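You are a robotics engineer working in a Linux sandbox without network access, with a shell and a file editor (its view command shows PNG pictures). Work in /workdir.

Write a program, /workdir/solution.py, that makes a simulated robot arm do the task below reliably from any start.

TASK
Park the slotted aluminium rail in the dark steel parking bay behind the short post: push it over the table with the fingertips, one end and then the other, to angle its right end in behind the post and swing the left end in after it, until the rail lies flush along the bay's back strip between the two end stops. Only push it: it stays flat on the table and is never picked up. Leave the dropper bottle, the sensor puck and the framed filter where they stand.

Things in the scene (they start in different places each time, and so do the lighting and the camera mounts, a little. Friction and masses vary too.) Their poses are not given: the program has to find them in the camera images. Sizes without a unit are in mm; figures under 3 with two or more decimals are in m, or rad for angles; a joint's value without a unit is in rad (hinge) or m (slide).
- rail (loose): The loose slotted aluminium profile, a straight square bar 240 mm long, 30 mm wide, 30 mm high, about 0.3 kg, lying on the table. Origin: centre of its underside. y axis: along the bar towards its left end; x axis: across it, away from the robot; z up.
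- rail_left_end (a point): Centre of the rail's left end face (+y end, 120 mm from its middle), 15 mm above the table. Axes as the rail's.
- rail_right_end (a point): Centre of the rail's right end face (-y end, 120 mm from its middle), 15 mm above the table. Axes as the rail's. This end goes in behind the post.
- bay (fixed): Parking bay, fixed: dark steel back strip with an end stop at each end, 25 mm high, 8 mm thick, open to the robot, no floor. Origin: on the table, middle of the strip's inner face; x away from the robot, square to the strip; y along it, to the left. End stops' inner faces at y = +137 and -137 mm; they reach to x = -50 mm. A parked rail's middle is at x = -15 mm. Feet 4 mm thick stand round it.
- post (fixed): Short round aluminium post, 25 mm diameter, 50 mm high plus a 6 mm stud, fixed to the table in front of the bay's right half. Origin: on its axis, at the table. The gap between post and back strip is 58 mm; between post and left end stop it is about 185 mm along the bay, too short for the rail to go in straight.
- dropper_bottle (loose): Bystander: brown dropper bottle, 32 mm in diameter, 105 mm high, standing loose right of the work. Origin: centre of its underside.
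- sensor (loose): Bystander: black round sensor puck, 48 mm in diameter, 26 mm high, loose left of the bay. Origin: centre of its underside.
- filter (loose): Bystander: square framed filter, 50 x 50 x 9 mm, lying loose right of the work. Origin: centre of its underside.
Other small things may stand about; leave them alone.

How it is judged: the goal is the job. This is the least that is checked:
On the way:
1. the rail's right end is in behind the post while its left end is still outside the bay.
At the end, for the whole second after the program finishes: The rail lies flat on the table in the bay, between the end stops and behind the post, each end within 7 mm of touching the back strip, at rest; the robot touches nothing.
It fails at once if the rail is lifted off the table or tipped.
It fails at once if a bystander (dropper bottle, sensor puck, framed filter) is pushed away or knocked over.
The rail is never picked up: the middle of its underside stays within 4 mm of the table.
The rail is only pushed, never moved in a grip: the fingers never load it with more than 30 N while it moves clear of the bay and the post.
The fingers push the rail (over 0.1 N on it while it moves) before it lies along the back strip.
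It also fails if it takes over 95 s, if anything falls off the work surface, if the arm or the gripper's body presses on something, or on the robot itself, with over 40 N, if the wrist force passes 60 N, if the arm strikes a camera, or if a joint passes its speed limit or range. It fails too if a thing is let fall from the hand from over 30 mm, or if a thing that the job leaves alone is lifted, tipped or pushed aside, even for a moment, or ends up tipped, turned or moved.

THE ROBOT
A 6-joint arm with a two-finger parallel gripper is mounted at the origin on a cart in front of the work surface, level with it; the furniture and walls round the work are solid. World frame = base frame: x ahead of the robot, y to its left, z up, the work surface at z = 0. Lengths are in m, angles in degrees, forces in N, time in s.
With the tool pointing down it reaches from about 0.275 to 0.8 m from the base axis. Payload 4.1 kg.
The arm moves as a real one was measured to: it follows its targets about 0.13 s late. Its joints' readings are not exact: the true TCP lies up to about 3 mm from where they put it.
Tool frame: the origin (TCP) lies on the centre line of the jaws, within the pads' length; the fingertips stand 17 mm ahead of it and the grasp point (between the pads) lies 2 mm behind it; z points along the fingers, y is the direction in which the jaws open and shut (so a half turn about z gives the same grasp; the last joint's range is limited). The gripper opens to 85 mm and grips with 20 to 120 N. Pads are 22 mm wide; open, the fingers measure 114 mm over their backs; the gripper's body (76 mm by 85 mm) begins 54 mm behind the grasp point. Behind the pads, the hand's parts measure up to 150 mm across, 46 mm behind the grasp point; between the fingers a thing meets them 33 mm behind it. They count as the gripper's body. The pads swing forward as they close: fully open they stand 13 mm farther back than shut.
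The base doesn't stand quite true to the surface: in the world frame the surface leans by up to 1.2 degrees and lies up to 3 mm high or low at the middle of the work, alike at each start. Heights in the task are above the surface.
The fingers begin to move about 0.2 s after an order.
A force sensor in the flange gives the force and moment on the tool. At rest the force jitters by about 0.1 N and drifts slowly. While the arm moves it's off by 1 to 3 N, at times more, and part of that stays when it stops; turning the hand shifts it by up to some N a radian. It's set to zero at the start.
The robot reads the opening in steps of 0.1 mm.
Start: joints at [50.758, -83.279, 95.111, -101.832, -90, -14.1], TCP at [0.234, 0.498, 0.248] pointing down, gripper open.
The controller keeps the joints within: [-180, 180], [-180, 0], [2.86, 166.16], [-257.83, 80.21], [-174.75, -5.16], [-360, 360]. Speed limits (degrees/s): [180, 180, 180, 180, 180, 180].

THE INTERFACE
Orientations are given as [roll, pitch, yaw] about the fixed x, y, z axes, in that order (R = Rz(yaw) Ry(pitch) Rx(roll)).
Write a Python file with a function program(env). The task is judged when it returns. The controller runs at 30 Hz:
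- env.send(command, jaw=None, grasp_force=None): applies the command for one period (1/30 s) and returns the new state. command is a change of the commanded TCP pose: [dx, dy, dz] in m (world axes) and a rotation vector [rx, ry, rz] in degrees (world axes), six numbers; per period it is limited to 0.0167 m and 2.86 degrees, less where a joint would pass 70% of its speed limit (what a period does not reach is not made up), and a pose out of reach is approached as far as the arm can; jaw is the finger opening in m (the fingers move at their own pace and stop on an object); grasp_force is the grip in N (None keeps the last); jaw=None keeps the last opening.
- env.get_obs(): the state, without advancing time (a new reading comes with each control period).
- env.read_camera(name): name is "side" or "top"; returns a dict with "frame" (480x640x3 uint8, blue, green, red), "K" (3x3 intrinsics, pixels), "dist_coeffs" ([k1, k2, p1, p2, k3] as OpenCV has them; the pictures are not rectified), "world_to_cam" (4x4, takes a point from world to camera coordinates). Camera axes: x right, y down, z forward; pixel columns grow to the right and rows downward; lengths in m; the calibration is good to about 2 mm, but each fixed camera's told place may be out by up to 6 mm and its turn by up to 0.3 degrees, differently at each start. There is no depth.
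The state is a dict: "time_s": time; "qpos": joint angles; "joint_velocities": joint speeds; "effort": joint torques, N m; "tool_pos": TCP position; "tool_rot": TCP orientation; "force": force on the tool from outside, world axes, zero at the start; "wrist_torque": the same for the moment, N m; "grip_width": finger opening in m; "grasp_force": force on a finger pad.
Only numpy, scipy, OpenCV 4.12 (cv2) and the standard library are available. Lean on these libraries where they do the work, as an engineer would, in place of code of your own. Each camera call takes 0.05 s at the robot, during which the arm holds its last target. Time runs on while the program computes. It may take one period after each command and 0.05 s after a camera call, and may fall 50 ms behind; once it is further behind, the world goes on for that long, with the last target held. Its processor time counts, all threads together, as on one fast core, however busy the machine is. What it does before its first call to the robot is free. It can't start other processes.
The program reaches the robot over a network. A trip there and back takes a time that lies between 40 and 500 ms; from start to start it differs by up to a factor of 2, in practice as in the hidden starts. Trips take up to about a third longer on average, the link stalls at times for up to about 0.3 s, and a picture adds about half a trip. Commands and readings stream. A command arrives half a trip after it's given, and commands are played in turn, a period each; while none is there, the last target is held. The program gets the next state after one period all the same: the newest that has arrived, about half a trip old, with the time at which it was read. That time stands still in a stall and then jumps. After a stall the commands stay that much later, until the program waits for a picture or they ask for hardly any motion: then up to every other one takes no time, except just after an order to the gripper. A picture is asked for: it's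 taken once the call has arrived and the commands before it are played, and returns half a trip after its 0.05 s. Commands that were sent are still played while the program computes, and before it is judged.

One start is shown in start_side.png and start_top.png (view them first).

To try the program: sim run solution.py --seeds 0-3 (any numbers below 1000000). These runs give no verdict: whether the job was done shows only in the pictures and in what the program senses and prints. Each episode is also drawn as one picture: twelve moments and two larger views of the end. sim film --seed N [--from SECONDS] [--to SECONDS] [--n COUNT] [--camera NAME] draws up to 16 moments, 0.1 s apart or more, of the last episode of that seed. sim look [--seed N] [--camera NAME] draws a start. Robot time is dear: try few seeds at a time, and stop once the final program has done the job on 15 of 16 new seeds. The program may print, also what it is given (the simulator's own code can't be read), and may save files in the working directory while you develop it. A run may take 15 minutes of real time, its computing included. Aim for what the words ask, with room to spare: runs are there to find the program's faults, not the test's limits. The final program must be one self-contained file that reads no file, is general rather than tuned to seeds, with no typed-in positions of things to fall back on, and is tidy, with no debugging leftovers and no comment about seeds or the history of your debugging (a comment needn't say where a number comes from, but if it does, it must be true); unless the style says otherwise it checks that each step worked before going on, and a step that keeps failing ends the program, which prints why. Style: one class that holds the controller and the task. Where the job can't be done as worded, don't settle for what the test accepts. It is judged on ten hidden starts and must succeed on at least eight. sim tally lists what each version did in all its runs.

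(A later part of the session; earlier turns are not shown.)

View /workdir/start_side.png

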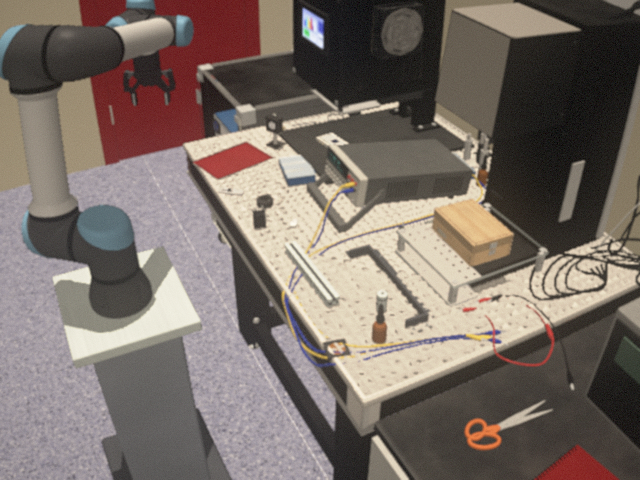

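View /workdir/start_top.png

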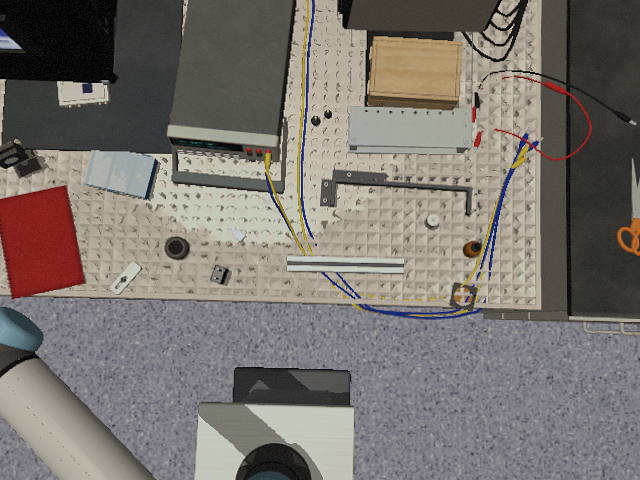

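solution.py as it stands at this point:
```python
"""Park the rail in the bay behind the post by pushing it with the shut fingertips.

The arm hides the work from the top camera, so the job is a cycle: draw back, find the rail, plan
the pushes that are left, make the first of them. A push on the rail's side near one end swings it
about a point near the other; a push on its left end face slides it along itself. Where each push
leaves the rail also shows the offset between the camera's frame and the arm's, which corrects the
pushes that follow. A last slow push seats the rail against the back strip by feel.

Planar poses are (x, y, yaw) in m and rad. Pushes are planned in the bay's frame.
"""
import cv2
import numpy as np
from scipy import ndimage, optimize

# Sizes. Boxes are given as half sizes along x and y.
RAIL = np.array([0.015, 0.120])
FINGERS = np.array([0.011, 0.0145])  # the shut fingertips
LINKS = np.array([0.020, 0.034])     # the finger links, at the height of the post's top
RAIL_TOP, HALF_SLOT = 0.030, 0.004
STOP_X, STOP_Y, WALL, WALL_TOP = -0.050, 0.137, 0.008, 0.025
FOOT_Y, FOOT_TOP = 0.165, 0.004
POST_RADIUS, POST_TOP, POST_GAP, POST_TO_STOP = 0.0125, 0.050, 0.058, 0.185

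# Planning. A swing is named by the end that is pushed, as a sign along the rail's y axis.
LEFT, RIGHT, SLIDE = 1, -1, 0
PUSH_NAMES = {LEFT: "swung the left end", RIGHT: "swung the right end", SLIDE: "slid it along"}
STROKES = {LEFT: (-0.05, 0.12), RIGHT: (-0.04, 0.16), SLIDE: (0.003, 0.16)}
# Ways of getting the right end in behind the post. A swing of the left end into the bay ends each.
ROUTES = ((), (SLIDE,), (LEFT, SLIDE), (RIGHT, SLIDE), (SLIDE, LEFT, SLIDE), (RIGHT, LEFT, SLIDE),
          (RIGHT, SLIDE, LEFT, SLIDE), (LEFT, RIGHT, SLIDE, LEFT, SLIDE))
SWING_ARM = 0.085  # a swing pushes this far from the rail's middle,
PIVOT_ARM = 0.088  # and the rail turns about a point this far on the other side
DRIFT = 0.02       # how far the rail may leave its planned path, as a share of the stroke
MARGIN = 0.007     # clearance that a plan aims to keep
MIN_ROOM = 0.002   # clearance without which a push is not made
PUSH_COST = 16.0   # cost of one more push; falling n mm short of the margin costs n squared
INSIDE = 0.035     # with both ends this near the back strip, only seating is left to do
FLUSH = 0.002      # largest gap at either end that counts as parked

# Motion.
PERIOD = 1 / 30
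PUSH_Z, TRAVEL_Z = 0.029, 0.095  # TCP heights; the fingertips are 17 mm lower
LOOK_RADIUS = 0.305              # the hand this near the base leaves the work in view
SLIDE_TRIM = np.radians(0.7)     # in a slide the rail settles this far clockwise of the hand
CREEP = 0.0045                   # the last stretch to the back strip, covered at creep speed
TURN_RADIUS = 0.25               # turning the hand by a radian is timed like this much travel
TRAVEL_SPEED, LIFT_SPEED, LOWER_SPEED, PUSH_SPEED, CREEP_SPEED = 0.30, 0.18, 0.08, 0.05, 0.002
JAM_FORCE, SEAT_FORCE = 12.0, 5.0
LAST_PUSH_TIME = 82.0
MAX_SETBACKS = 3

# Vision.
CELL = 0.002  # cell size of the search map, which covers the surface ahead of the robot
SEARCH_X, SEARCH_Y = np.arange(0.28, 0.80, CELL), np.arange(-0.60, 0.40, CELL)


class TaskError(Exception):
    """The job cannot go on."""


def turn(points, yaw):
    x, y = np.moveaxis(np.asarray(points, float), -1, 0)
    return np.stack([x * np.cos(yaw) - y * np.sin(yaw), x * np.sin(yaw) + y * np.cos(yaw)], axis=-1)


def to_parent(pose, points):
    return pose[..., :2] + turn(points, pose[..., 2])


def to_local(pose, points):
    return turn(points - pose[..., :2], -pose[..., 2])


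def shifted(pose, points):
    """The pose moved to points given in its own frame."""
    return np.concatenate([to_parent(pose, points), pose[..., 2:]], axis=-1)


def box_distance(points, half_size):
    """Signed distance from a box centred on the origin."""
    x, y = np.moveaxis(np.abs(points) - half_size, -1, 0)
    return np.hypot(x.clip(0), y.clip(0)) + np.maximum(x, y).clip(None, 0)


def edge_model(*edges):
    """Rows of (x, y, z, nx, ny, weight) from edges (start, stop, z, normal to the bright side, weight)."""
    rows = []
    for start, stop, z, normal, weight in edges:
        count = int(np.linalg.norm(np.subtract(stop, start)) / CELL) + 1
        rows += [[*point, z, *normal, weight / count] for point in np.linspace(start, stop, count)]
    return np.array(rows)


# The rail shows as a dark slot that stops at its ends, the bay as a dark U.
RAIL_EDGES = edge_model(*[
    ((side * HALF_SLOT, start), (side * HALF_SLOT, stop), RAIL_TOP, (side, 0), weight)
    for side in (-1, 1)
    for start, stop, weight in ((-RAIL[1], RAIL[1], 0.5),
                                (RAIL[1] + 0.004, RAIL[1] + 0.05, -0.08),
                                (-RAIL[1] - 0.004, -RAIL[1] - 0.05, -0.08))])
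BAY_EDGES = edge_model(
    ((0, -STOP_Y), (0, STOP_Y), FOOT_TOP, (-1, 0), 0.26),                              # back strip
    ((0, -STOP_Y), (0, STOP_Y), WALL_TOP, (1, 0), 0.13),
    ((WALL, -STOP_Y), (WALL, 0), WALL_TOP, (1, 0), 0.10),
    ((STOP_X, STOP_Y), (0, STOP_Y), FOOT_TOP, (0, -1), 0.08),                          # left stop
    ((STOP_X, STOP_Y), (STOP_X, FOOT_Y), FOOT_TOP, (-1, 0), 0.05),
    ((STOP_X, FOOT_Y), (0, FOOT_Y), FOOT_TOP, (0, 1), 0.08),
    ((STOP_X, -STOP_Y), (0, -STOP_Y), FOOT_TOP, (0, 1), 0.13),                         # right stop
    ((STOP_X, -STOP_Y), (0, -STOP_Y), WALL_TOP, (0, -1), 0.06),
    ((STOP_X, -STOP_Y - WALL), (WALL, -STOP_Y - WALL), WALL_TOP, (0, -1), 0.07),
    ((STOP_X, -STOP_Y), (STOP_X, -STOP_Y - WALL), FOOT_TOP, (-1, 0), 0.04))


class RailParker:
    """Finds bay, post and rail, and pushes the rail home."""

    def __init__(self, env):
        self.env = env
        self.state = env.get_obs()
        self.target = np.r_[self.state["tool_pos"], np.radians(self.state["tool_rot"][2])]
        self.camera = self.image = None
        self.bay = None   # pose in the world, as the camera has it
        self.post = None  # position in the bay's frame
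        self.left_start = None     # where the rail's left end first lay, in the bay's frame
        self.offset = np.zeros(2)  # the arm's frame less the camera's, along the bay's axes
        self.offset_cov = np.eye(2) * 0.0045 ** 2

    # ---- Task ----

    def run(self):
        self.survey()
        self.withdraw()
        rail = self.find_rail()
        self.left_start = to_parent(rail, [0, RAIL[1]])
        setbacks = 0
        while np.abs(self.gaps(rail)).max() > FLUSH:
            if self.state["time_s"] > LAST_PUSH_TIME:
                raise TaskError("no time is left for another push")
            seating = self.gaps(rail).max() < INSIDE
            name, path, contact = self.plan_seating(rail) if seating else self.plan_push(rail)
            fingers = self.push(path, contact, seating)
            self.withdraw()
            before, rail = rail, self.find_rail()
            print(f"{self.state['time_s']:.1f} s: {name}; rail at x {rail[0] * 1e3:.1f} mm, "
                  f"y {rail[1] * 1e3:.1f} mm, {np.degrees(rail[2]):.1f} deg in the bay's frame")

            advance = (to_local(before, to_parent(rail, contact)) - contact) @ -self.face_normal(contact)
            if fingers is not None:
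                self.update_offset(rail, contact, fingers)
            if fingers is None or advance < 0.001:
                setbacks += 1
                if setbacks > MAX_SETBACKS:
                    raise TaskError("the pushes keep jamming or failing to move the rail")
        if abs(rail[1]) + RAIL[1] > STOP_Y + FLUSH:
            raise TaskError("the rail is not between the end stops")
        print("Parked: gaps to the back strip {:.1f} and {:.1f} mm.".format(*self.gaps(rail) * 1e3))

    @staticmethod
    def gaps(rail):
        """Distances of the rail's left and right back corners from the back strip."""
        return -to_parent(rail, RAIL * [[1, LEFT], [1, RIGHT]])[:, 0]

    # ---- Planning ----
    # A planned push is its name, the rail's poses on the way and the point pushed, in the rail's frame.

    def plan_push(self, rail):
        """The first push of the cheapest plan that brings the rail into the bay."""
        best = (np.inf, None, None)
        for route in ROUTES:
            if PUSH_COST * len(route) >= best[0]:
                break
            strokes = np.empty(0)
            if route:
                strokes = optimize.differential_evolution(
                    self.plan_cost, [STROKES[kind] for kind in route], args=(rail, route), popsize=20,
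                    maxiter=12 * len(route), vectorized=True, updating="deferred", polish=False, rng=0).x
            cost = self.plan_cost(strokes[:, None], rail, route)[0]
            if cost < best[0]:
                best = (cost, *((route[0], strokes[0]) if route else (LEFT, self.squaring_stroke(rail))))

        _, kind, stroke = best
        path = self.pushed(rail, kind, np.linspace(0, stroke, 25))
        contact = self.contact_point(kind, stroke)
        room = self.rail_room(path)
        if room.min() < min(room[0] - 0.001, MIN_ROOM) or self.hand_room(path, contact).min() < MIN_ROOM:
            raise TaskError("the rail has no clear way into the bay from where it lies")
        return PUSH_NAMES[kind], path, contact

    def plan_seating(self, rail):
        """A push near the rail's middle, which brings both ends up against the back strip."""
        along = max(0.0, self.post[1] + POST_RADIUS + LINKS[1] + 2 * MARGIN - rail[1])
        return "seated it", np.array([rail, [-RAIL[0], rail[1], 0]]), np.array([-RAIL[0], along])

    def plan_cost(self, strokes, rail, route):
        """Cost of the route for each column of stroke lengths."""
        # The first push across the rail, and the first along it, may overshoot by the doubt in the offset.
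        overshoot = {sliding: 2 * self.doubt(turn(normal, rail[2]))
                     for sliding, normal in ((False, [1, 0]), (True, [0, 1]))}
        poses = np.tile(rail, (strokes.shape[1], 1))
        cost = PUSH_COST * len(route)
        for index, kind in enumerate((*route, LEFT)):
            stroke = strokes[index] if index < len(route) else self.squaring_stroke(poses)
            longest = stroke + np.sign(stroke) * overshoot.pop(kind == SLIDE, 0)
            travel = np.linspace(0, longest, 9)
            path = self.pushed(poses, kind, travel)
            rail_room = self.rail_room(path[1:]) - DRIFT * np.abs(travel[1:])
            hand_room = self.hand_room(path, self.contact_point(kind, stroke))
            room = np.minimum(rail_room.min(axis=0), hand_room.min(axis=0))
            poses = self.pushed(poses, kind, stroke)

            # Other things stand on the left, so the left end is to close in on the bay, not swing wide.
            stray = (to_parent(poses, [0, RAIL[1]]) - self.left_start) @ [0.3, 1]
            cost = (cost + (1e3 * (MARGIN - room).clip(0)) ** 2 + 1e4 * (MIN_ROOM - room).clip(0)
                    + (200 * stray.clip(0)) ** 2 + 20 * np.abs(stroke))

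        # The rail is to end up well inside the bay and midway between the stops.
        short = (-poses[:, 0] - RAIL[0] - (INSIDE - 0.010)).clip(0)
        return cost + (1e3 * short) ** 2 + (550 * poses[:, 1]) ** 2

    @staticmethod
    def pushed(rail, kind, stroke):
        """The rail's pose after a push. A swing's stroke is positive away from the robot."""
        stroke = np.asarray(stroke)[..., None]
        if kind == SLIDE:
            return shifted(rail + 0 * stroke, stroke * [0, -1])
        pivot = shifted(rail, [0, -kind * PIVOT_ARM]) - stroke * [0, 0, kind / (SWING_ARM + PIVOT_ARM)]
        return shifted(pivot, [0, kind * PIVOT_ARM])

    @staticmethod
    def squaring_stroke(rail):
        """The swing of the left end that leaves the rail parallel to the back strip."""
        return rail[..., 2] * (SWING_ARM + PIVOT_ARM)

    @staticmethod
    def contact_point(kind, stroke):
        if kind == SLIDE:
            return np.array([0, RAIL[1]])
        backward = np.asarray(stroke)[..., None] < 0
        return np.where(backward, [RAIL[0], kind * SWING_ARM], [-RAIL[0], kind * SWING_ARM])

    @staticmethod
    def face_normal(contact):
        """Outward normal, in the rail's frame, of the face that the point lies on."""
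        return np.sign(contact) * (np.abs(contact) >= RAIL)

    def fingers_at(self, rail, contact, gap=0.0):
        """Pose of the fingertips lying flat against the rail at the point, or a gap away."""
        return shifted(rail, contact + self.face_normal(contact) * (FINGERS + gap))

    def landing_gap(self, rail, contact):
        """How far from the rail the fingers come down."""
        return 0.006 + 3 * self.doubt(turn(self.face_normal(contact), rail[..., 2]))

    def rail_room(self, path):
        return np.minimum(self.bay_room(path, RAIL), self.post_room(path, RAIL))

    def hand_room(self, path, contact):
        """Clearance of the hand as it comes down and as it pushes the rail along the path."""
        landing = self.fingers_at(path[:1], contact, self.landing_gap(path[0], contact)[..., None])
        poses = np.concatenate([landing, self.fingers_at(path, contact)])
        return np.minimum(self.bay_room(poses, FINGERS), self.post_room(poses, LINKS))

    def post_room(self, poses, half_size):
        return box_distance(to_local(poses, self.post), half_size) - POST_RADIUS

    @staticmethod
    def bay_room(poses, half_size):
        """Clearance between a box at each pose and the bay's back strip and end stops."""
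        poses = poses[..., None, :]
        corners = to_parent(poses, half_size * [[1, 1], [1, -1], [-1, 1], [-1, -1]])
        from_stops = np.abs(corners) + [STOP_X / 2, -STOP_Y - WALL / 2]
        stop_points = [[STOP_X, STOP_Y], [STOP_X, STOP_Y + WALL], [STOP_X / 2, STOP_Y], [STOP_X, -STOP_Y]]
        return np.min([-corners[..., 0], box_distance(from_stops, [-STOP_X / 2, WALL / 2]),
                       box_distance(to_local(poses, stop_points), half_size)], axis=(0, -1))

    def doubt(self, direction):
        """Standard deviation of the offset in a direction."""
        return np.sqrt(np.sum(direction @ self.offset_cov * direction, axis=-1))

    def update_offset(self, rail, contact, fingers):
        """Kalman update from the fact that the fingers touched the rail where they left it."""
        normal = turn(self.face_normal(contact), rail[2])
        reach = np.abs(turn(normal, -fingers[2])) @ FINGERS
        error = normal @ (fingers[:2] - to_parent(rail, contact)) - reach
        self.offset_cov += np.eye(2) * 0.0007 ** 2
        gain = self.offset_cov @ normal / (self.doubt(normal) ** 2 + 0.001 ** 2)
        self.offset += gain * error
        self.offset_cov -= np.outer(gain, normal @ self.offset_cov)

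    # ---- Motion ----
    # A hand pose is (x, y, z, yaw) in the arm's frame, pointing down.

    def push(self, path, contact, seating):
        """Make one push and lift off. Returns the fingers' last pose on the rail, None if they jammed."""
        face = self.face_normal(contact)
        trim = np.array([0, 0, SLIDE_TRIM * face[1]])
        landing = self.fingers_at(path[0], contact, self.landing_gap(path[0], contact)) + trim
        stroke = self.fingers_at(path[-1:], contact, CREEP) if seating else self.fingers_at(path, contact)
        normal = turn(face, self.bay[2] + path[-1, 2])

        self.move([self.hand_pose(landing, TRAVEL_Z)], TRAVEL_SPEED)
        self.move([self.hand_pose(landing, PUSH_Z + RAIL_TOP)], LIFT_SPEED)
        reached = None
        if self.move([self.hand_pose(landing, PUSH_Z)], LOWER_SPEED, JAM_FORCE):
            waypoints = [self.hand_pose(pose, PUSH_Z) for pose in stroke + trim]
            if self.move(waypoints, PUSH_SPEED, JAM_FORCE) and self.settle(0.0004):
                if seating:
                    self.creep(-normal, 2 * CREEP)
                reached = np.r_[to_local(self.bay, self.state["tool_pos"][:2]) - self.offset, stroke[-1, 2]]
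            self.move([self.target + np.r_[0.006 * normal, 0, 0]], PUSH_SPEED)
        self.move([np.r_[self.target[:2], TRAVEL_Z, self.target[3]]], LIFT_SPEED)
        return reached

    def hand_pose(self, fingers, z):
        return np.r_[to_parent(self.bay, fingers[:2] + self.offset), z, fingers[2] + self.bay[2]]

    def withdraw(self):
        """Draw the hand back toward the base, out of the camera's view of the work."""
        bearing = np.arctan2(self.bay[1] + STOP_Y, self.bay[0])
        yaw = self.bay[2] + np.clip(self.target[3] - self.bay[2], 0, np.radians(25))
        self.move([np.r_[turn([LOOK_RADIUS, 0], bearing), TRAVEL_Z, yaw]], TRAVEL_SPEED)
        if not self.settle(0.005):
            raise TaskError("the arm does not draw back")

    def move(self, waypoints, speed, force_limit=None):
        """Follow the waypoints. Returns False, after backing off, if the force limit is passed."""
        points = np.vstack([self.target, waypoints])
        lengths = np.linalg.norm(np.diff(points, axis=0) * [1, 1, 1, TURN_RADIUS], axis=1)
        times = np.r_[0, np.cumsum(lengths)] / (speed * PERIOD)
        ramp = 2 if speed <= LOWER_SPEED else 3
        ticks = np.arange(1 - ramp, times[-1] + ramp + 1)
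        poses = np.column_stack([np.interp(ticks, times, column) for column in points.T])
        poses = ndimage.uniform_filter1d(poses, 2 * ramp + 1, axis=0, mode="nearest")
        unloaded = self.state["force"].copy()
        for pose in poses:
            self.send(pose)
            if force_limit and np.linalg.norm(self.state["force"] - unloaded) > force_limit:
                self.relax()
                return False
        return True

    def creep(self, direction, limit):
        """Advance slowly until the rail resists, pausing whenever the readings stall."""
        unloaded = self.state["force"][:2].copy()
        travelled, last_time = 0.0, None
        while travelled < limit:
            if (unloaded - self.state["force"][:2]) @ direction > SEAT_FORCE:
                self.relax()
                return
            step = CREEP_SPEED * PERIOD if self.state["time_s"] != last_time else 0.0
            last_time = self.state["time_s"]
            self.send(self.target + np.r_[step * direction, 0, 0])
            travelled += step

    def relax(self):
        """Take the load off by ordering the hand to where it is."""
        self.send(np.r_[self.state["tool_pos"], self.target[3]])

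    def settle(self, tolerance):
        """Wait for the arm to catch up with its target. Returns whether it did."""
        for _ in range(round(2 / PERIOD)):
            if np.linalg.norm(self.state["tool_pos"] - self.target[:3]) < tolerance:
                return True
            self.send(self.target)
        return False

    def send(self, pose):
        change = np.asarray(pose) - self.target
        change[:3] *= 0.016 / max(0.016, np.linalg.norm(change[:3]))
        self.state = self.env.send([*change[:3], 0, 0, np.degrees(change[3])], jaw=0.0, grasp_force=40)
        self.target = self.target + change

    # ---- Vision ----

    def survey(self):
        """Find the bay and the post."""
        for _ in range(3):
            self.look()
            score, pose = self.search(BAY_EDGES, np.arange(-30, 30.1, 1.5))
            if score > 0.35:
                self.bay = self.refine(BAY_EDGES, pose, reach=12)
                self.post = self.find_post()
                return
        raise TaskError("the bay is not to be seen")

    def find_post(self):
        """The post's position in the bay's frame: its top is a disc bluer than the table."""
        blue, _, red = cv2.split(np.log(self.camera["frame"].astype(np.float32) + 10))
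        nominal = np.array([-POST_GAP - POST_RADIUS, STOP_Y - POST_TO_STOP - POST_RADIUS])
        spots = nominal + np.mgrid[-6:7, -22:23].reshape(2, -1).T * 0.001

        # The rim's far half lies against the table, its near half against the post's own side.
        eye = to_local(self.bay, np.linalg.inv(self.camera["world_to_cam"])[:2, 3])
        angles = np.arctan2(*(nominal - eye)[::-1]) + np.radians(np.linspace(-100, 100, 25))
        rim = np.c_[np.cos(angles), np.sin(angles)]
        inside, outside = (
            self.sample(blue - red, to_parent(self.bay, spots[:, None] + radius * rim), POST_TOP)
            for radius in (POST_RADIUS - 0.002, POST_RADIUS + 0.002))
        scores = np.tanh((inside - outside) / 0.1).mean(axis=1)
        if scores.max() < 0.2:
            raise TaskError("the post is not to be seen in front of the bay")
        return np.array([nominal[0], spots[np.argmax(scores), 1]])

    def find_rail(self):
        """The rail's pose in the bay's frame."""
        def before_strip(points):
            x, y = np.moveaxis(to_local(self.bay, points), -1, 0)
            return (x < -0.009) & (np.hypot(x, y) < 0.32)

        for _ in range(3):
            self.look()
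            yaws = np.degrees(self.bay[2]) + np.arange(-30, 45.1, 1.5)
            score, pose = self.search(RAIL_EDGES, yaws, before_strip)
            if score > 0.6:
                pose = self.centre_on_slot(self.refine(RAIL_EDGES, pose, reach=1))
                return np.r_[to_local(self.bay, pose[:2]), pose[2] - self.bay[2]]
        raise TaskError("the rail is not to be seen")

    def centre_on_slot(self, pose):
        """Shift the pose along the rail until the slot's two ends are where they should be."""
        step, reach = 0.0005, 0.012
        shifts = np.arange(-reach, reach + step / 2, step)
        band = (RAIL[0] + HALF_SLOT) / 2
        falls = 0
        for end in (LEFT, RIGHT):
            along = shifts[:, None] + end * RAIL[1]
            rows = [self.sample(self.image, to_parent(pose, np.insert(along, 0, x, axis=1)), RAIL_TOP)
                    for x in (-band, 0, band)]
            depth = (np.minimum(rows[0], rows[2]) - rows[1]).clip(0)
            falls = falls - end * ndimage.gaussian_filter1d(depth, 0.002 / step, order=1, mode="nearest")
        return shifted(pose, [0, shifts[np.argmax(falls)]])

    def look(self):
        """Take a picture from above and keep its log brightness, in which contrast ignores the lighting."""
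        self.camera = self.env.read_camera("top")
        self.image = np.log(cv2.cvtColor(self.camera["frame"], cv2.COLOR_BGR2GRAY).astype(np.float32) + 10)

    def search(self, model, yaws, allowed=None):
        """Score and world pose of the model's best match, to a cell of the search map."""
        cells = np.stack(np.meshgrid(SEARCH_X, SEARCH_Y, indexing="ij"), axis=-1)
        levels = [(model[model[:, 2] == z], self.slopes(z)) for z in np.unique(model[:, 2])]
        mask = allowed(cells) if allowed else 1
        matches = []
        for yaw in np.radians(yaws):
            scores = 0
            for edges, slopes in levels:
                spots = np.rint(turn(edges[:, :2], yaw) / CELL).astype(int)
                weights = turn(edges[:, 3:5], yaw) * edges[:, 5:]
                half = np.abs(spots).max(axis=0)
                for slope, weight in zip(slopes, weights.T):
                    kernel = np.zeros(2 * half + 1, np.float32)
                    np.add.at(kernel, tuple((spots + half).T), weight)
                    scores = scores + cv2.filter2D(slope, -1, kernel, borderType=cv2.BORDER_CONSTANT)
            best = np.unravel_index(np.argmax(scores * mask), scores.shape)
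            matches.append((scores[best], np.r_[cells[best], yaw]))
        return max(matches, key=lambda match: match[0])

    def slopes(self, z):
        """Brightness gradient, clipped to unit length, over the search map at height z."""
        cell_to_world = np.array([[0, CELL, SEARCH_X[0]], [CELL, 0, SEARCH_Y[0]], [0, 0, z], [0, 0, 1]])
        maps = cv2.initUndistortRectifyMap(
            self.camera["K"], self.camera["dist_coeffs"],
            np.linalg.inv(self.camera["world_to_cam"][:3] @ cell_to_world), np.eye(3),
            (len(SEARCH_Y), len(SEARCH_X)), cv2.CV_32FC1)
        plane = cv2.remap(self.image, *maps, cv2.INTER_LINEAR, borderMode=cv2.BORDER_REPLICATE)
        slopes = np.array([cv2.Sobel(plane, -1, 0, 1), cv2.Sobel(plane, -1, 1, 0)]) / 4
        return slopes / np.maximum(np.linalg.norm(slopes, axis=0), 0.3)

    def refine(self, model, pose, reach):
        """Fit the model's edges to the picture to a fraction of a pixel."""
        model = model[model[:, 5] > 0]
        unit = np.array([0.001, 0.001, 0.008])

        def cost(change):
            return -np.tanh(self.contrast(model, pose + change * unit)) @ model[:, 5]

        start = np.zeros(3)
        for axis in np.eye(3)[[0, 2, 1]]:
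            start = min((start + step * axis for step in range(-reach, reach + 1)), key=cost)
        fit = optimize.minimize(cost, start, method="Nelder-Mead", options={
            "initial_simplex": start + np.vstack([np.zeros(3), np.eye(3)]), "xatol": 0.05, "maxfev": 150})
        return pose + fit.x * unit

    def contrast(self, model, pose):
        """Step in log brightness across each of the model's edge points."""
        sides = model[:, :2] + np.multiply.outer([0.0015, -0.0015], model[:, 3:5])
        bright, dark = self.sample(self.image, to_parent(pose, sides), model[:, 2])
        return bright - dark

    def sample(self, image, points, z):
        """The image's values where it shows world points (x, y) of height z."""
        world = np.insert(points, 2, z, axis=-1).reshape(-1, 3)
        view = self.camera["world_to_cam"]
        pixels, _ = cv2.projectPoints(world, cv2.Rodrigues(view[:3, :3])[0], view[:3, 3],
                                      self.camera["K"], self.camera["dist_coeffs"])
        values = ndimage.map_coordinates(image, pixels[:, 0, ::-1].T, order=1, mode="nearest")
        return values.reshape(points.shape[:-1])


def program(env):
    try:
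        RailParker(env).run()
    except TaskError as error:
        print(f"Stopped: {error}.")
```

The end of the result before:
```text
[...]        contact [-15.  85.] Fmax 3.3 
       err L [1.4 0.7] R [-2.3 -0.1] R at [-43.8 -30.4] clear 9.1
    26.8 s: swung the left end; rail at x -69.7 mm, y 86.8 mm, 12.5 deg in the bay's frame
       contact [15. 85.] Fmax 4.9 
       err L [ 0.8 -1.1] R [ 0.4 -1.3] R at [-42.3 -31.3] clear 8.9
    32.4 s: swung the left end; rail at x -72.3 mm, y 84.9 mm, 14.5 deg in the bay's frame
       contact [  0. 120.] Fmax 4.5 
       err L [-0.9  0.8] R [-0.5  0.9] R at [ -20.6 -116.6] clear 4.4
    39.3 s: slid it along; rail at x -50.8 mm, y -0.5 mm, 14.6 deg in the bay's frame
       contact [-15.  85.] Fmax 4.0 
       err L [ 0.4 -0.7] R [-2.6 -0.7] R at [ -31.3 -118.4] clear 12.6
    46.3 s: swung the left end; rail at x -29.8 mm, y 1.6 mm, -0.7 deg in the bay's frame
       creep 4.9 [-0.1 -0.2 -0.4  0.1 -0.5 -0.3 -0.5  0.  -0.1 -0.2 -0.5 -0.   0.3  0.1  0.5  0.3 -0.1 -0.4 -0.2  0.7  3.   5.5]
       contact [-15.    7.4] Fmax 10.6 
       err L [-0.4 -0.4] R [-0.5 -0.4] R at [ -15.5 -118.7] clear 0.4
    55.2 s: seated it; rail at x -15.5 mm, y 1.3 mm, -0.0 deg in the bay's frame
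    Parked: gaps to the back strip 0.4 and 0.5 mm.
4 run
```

```bash
cd /workdir; python3 - <<'E'
s=open('solution.py').read()
s=s.replace("FLUSH = 0.002      #","FLUSH = 0.003      #")
s=s.replace("    return np.concatenate([to_parent(pose, points), pose[..., 2:]], axis=-1)","    return pose + np.insert(turn(points, pose[..., 2]), 2, 0, axis=-1)").replace("rail + 0 * stroke","rail")
s=s.replace('''        self.bay = None   # pose''','''        self.bay = None            # pose''').replace("self.post = None  # pos","self.post = None           # pos")
s=s.replace('''        """Fit the model's edges to the picture to a fraction of a pixel."""''','''        """Fit the model's edges to the picture, after scanning each axis by up to reach units."""''')
s=s.replace("0.26),                              # back","0.26),  # back").replace("0.08),                          # left","0.08),  # left").replace("0.13),                         # right","0.13),  # right")
open('solution.py','w').write(s)
E
OMP_NUM_THREADS=1 python3 tplan.py | tail -9; sim run solution.py --seeds 1000-1007 | grep -v "^    [0-9]\|printed"
```

```text
[('RsLsL#', 151), ('RRsLsL#', 25), ('RssLsL#', 8), ('RsLLsL#', 7), ('RsLRsL#', 3), ('RRsLLsL#', 2), ('RrsLLsL#', 1), ('RrsLsL#', 1), ('RssL#', 1), ('lRsLsL#', 1)]
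[(27, 'RsLsL#', np.float64(0.7)), (46, 'RrsLLsL#', np.float64(5.4)), (135, 'RRsLLsL#', np.float64(6.4)), (175, 'RRsLLsL#', np.float64(2.9))]
rail room, hand room, stray, final y, cpu
[[ 0.7  4.2 -9.3 -3.1  1.2]
 [ 1.9  7.6 -8.  -1.7  1.2]
 [ 3.  10.4 -6.5 -0.9  1.3]
 [ 5.4 13.6 -3.8  1.4  1.9]
 [ 7.  22.3 -1.6  5.1  3. ]
 [ 8.5 36.1  0.5 11.3  6.1]]
seed 1000: ran (50.41 s, 5.53 s of it while the program computed)
  peaks (forces smoothed over 0.04 s; joint_speed as a share of its limit): {'wrist_N': 8.11, 'joint_speed': 0.31}
    Parked: gaps to the back strip 0.1 and 0.6 mm.
seed 1001: ran (52.1 s, 5.92 s of it while the program computed)
  peaks (forces smoothed over 0.04 s; joint_speed as a share of its limit): {'wrist_N': 8.84, 'joint_speed': 0.33}
    Parked: gaps to the back strip 0.1 and -0.0 mm.
seed 1002: ran (50.12 s, 5.86 s of it while the program computed)
  peaks (forces smoothed over 0.04 s; joint_speed as a share of its limit): {'wrist_N': 10.41, 'joint_speed': 0.32}
    Parked: gaps to the back strip -0.1 and 0.6 mm.
seed 1003: ran (49.82 s, 5.67 s of it while the program computed)
  peaks (forces smoothed over 0.04 s; joint_speed as a share of its limit): {'wrist_N': 11.34, 'joint_speed': 0.33}
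    Parked: gaps to the back strip -0.0 and -0.0 mm.
seed 1004: ran (57.06 s, 7.08 s of it while the program computed)
  peaks (forces smoothed over 0.04 s; joint_speed as a share of its limit): {'wrist_N': 8.16, 'joint_speed': 0.33}
    Parked: gaps to the back strip -0.3 and 0.6 mm.
seed 1005: ran (56.0 s, 7.68 s of it while the program computed)
  peaks (forces smoothed over 0.04 s; joint_speed as a share of its limit): {'wrist_N': 9.45, 'joint_speed': 0.31}
    Parked: gaps to the back strip -0.8 and 0.0 mm.
seed 1006: ran (50.09 s, 6.33 s of it while the program computed)
  peaks (forces smoothed over 0.04 s; joint_speed as a share of its limit): {'wrist_N': 10.24, 'joint_speed': 0.31}
    Parked: gaps to the back strip 0.1 and 1.0 mm.
seed 1007: ran (51.65 s, 7.58 s of it while the program computed)
  peaks (forces smoothed over 0.04 s; joint_speed as a share of its limit): {'wrist_N': 10.22, 'joint_speed': 0.31}
    Parked: gaps to the back strip 0.1 and 0.5 mm.
seed 1000 drawn, picture: /workdir/pics/film_31_1000.png
seed 1001 drawn, picture: /workdir/pics/film_31_1001.png
seed 1002 drawn, picture: /workdir/pics/film_31_1002.png
seed 1003 drawn, picture: /workdir/pics/film_31_1003.png
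seed 1004 drawn, picture: /workdir/pics/film_31_1004.png
seed 1005 drawn, picture: /workdir/pics/film_31_1005.png
seed 1006 drawn, picture: /workdir/pics/film_31_1006.png
seed 1007 drawn, picture: /workdir/pics/film_31_1007.png
8 run
```

```bash
cd /workdir; sim run solution.py --seeds 1008-1015 | tee log2.txt | grep -v "^    [0-9]\|printed\|drawn"; sim tally; python3 -c "
import cv2,glob,numpy as np
I=[cv2.resize(cv2.imread(glob.glob(f'pics/film_*_{s}.png')[0])[810:1000,140:520],None,fx=1.35,fy=1.35,interpolation=2) for s in range(1000,1016)]
cv2.imwrite('z.png',np.vstack([np.hstack(I[i*4:i*4+4]) for i in range(4)]))"
```

View /workdir/z.png

View /workdir/pics/film_31_1004.png

```text
seed 1008: ran (50.25 s, 5.68 s of it while the program computed)
  peaks (forces smoothed over 0.04 s; joint_speed as a share of its limit): {'wrist_N': 10.35, 'joint_speed': 0.32}
    Parked: gaps to the back strip 0.3 and 0.8 mm.
seed 1009: ran (50.98 s, 5.46 s of it while the program computed)
  peaks (forces smoothed over 0.04 s; joint_speed as a share of its limit): {'wrist_N': 9.62, 'joint_speed': 0.32}
    Parked: gaps to the back strip -0.1 and 0.8 mm.
seed 1010: ran (50.13 s, 6.18 s of it while the program computed)
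  peaks (forces smoothed over 0.04 s; joint_speed as a share of its limit): {'wrist_N': 8.66, 'joint_speed': 0.32}
    Parked: gaps to the back strip -0.2 and 0.4 mm.
seed 1011: ran (50.08 s, 5.86 s of it while the program computed)
  peaks (forces smoothed over 0.04 s; joint_speed as a share of its limit): {'wrist_N': 10.38, 'joint_speed': 0.31}
    Parked: gaps to the back strip -0.2 and 0.5 mm.
seed 1012: ran (49.65 s, 6.62 s of it while the program computed)
  peaks (forces smoothed over 0.04 s; joint_speed as a share of its limit): {'wrist_N': 10.5, 'joint_speed': 0.32}
    Parked: gaps to the back strip 0.1 and 0.9 mm.
seed 1013: ran (57.0 s, 7.09 s of it while the program computed)
  peaks (forces smoothed over 0.04 s; joint_speed as a share of its limit): {'wrist_N': 10.92, 'joint_speed': 0.33}
    Parked: gaps to the back strip 0.4 and 1.1 mm.
seed 1014: ran (50.96 s, 7.38 s of it while the program computed)
  peaks (forces smoothed over 0.04 s; joint_speed as a share of its limit): {'wrist_N': 9.2, 'joint_speed': 0.32}
    Parked: gaps to the back strip 0.0 and 0.8 mm.
seed 1015: ran (51.72 s, 6.7 s of it while the program computed)
  peaks (forces smoothed over 0.04 s; joint_speed as a share of its limit): {'wrist_N': 9.46, 'joint_speed': 0.31}
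    Parked: gaps to the back strip -0.6 and 0.2 mm.
8 run
version 1, cap.py: 4 runs, on seeds 0-3; peak wrist force 0 N, highest fall 0 mm, largest shift of a thing to be left alone 0 mm
version 2, cap.py: 8 runs, on seeds 4-11; peak wrist force 0 N, highest fall 0 mm, largest shift of a thing to be left alone 0 mm
version 3, t1.py: 1 runs, on seeds 0; peak wrist force 60 N, highest fall 0 mm, largest shift of a thing to be left alone 0 mm
version 4, dev.py: 2 runs, on seeds 0-1; peak wrist force 64 N, highest fall 0 mm, largest shift of a thing to be left alone 0 mm
version 5, dev.py: 4 runs, on seeds 0-3; peak wrist force 14 N, highest fall 0 mm, largest shift of a thing to be left alone 0 mm
version 6, dev.py: 4 runs, on seeds 141-142,151,179; peak wrist force 13 N, highest fall 0 mm, largest shift of a thing to be left alone 0 mm
version 7, solution.py as it stands: 16 runs, on seeds 1000-1015; peak wrist force 11 N, highest fall 0 mm, largest shift of a thing to be left alone 0 mm
```

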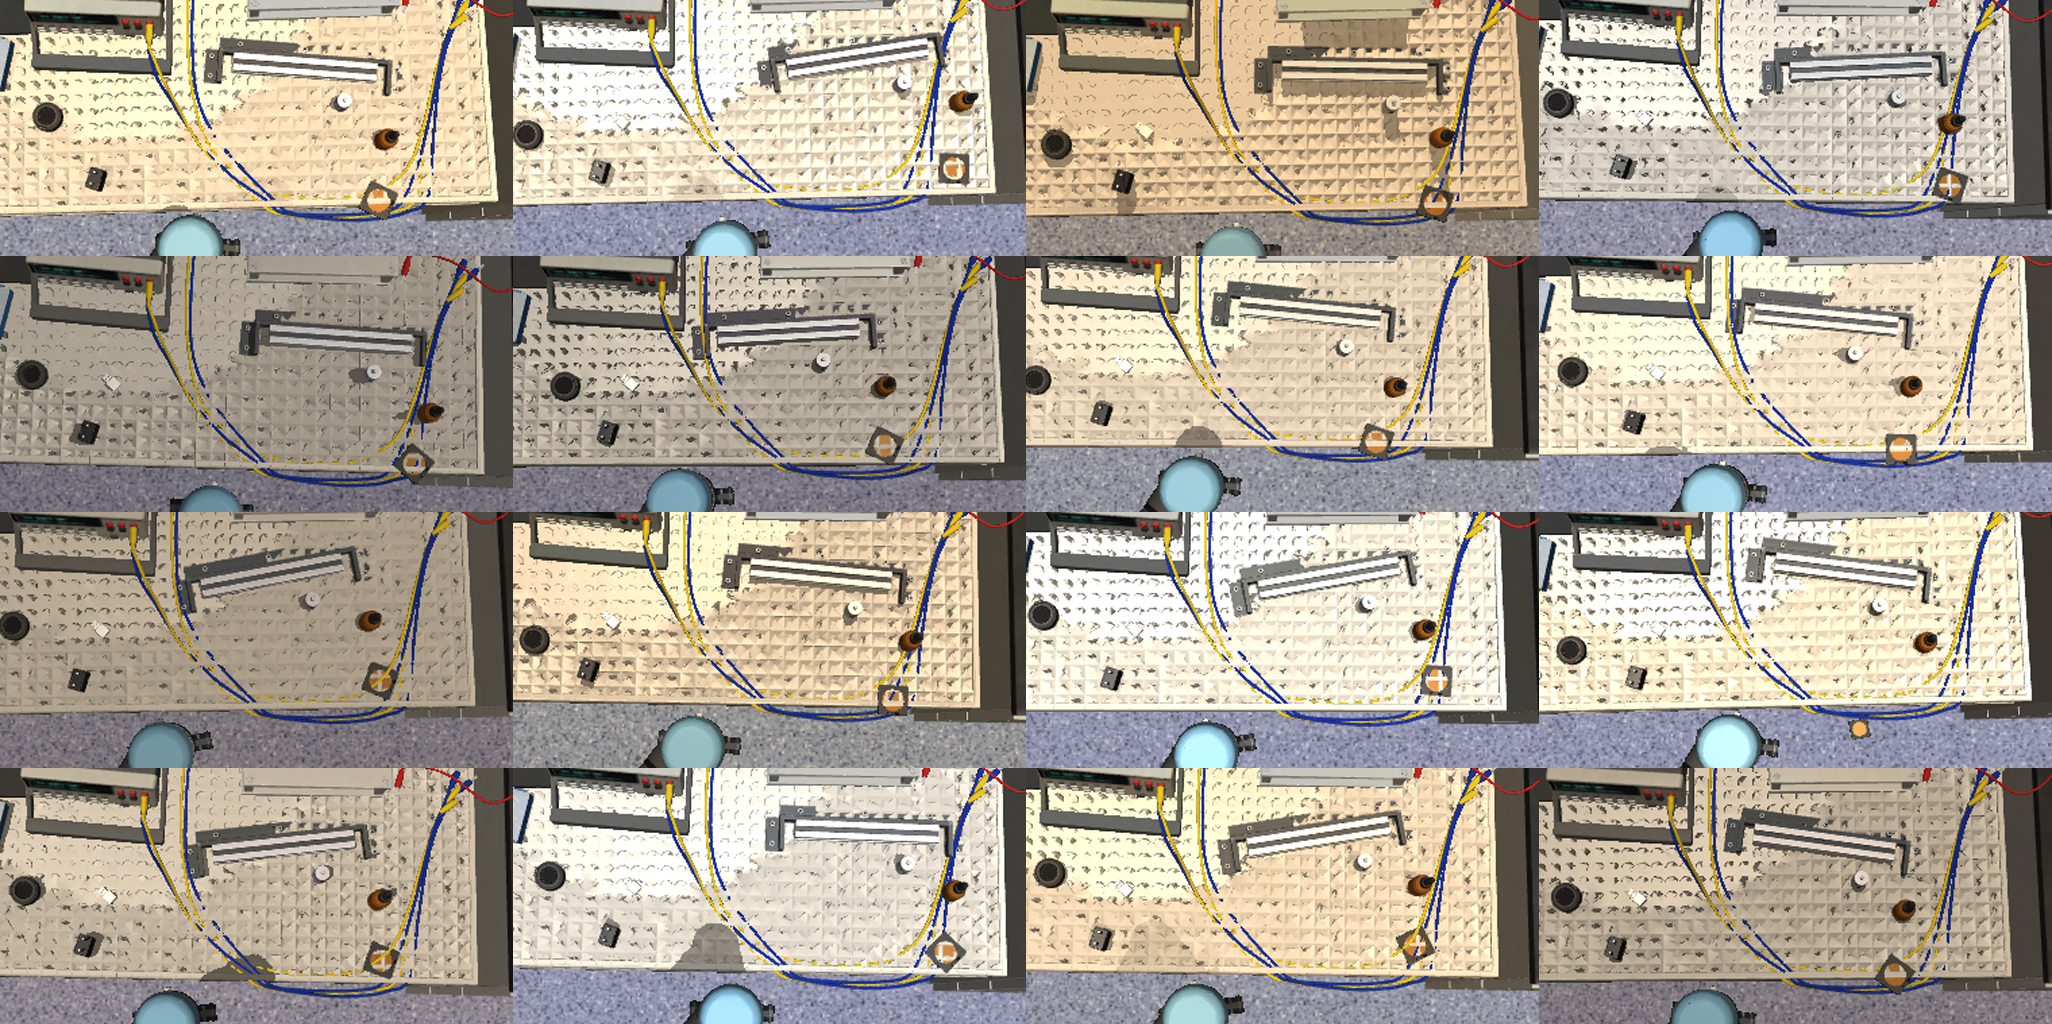

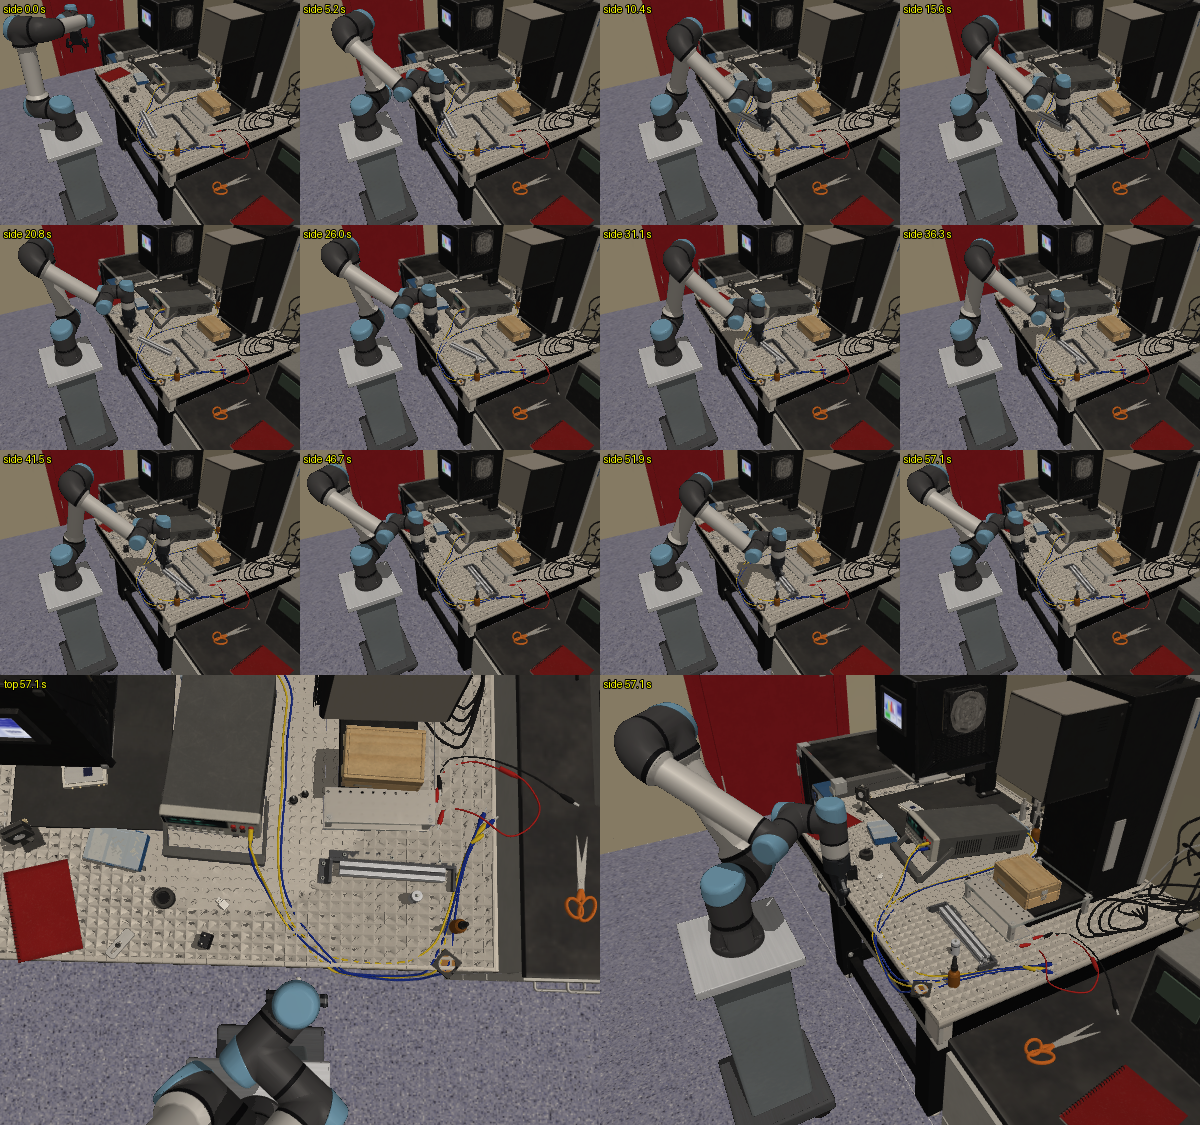

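```bash
cd /workdir; a=$(sim look --seed 1011 --camera top | sed 's/.*picture: //'); cp $a start1011.png; b=$(sim film --seed 1011 --from 0 --to 3 --n 6 --camera top | sed 's/.*picture: //'); cp $b early1011.png; grep -A10 "seed 1011: " log2.txt
```

View /workdir/start1011.png

View /workdir/early1011.png

```text
seed 1011: ran (50.08 s, 5.86 s of it while the program computed)
  peaks (forces smoothed over 0.04 s; joint_speed as a share of its limit): {'wrist_N': 10.38, 'joint_speed': 0.31}
  printed:
    12.4 s: swung the right end; rail at x -101.4 mm, y 112.7 mm, 26.1 deg in the bay's frame
    18.7 s: slid it along; rail at x -85.7 mm, y 79.7 mm, 26.1 deg in the bay's frame
    25.4 s: swung the left end; rail at x -63.5 mm, y 86.4 mm, 10.7 deg in the bay's frame
    32.5 s: slid it along; rail at x -47.7 mm, y -1.6 mm, 10.7 deg in the bay's frame
    38.8 s: swung the left end; rail at x -31.8 mm, y -0.7 mm, -0.3 deg in the bay's frame
    48.0 s: seated it; rail at x -15.1 mm, y -1.0 mm, -0.2 deg in the bay's frame
    Parked: gaps to the back strip -0.2 and 0.5 mm.
seed 1012: ran (49.65 s, 6.62 s of it while the program computed)
```

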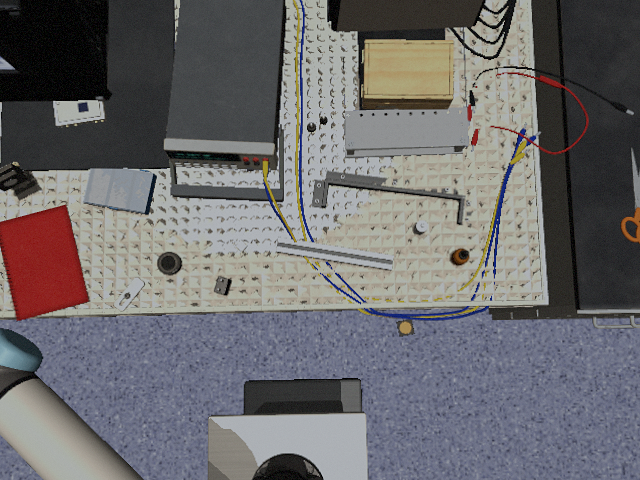

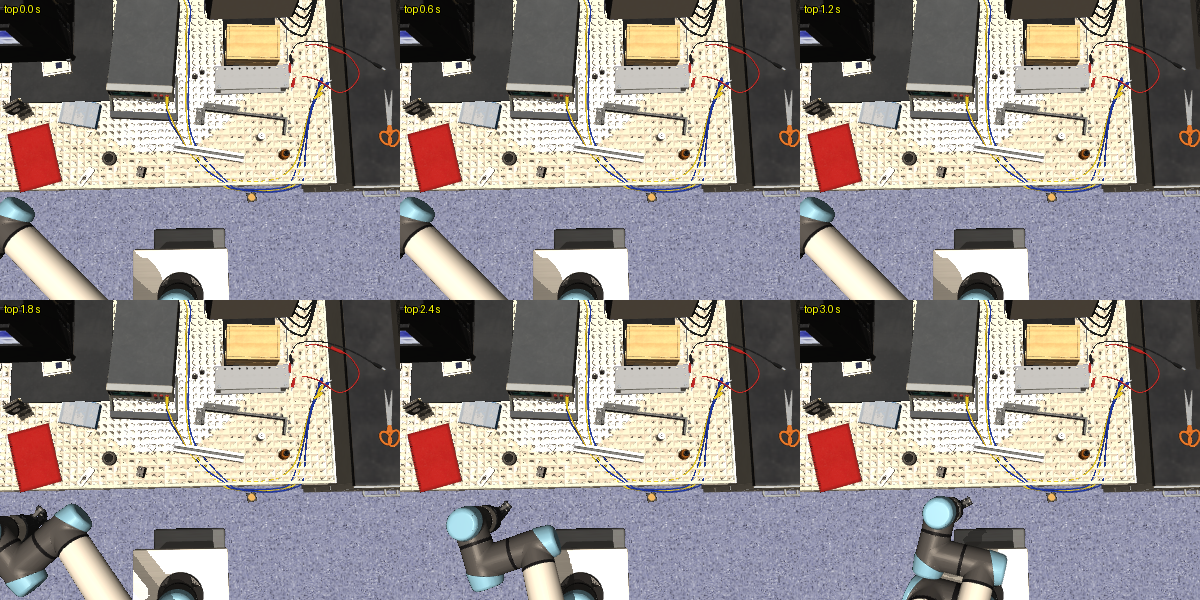

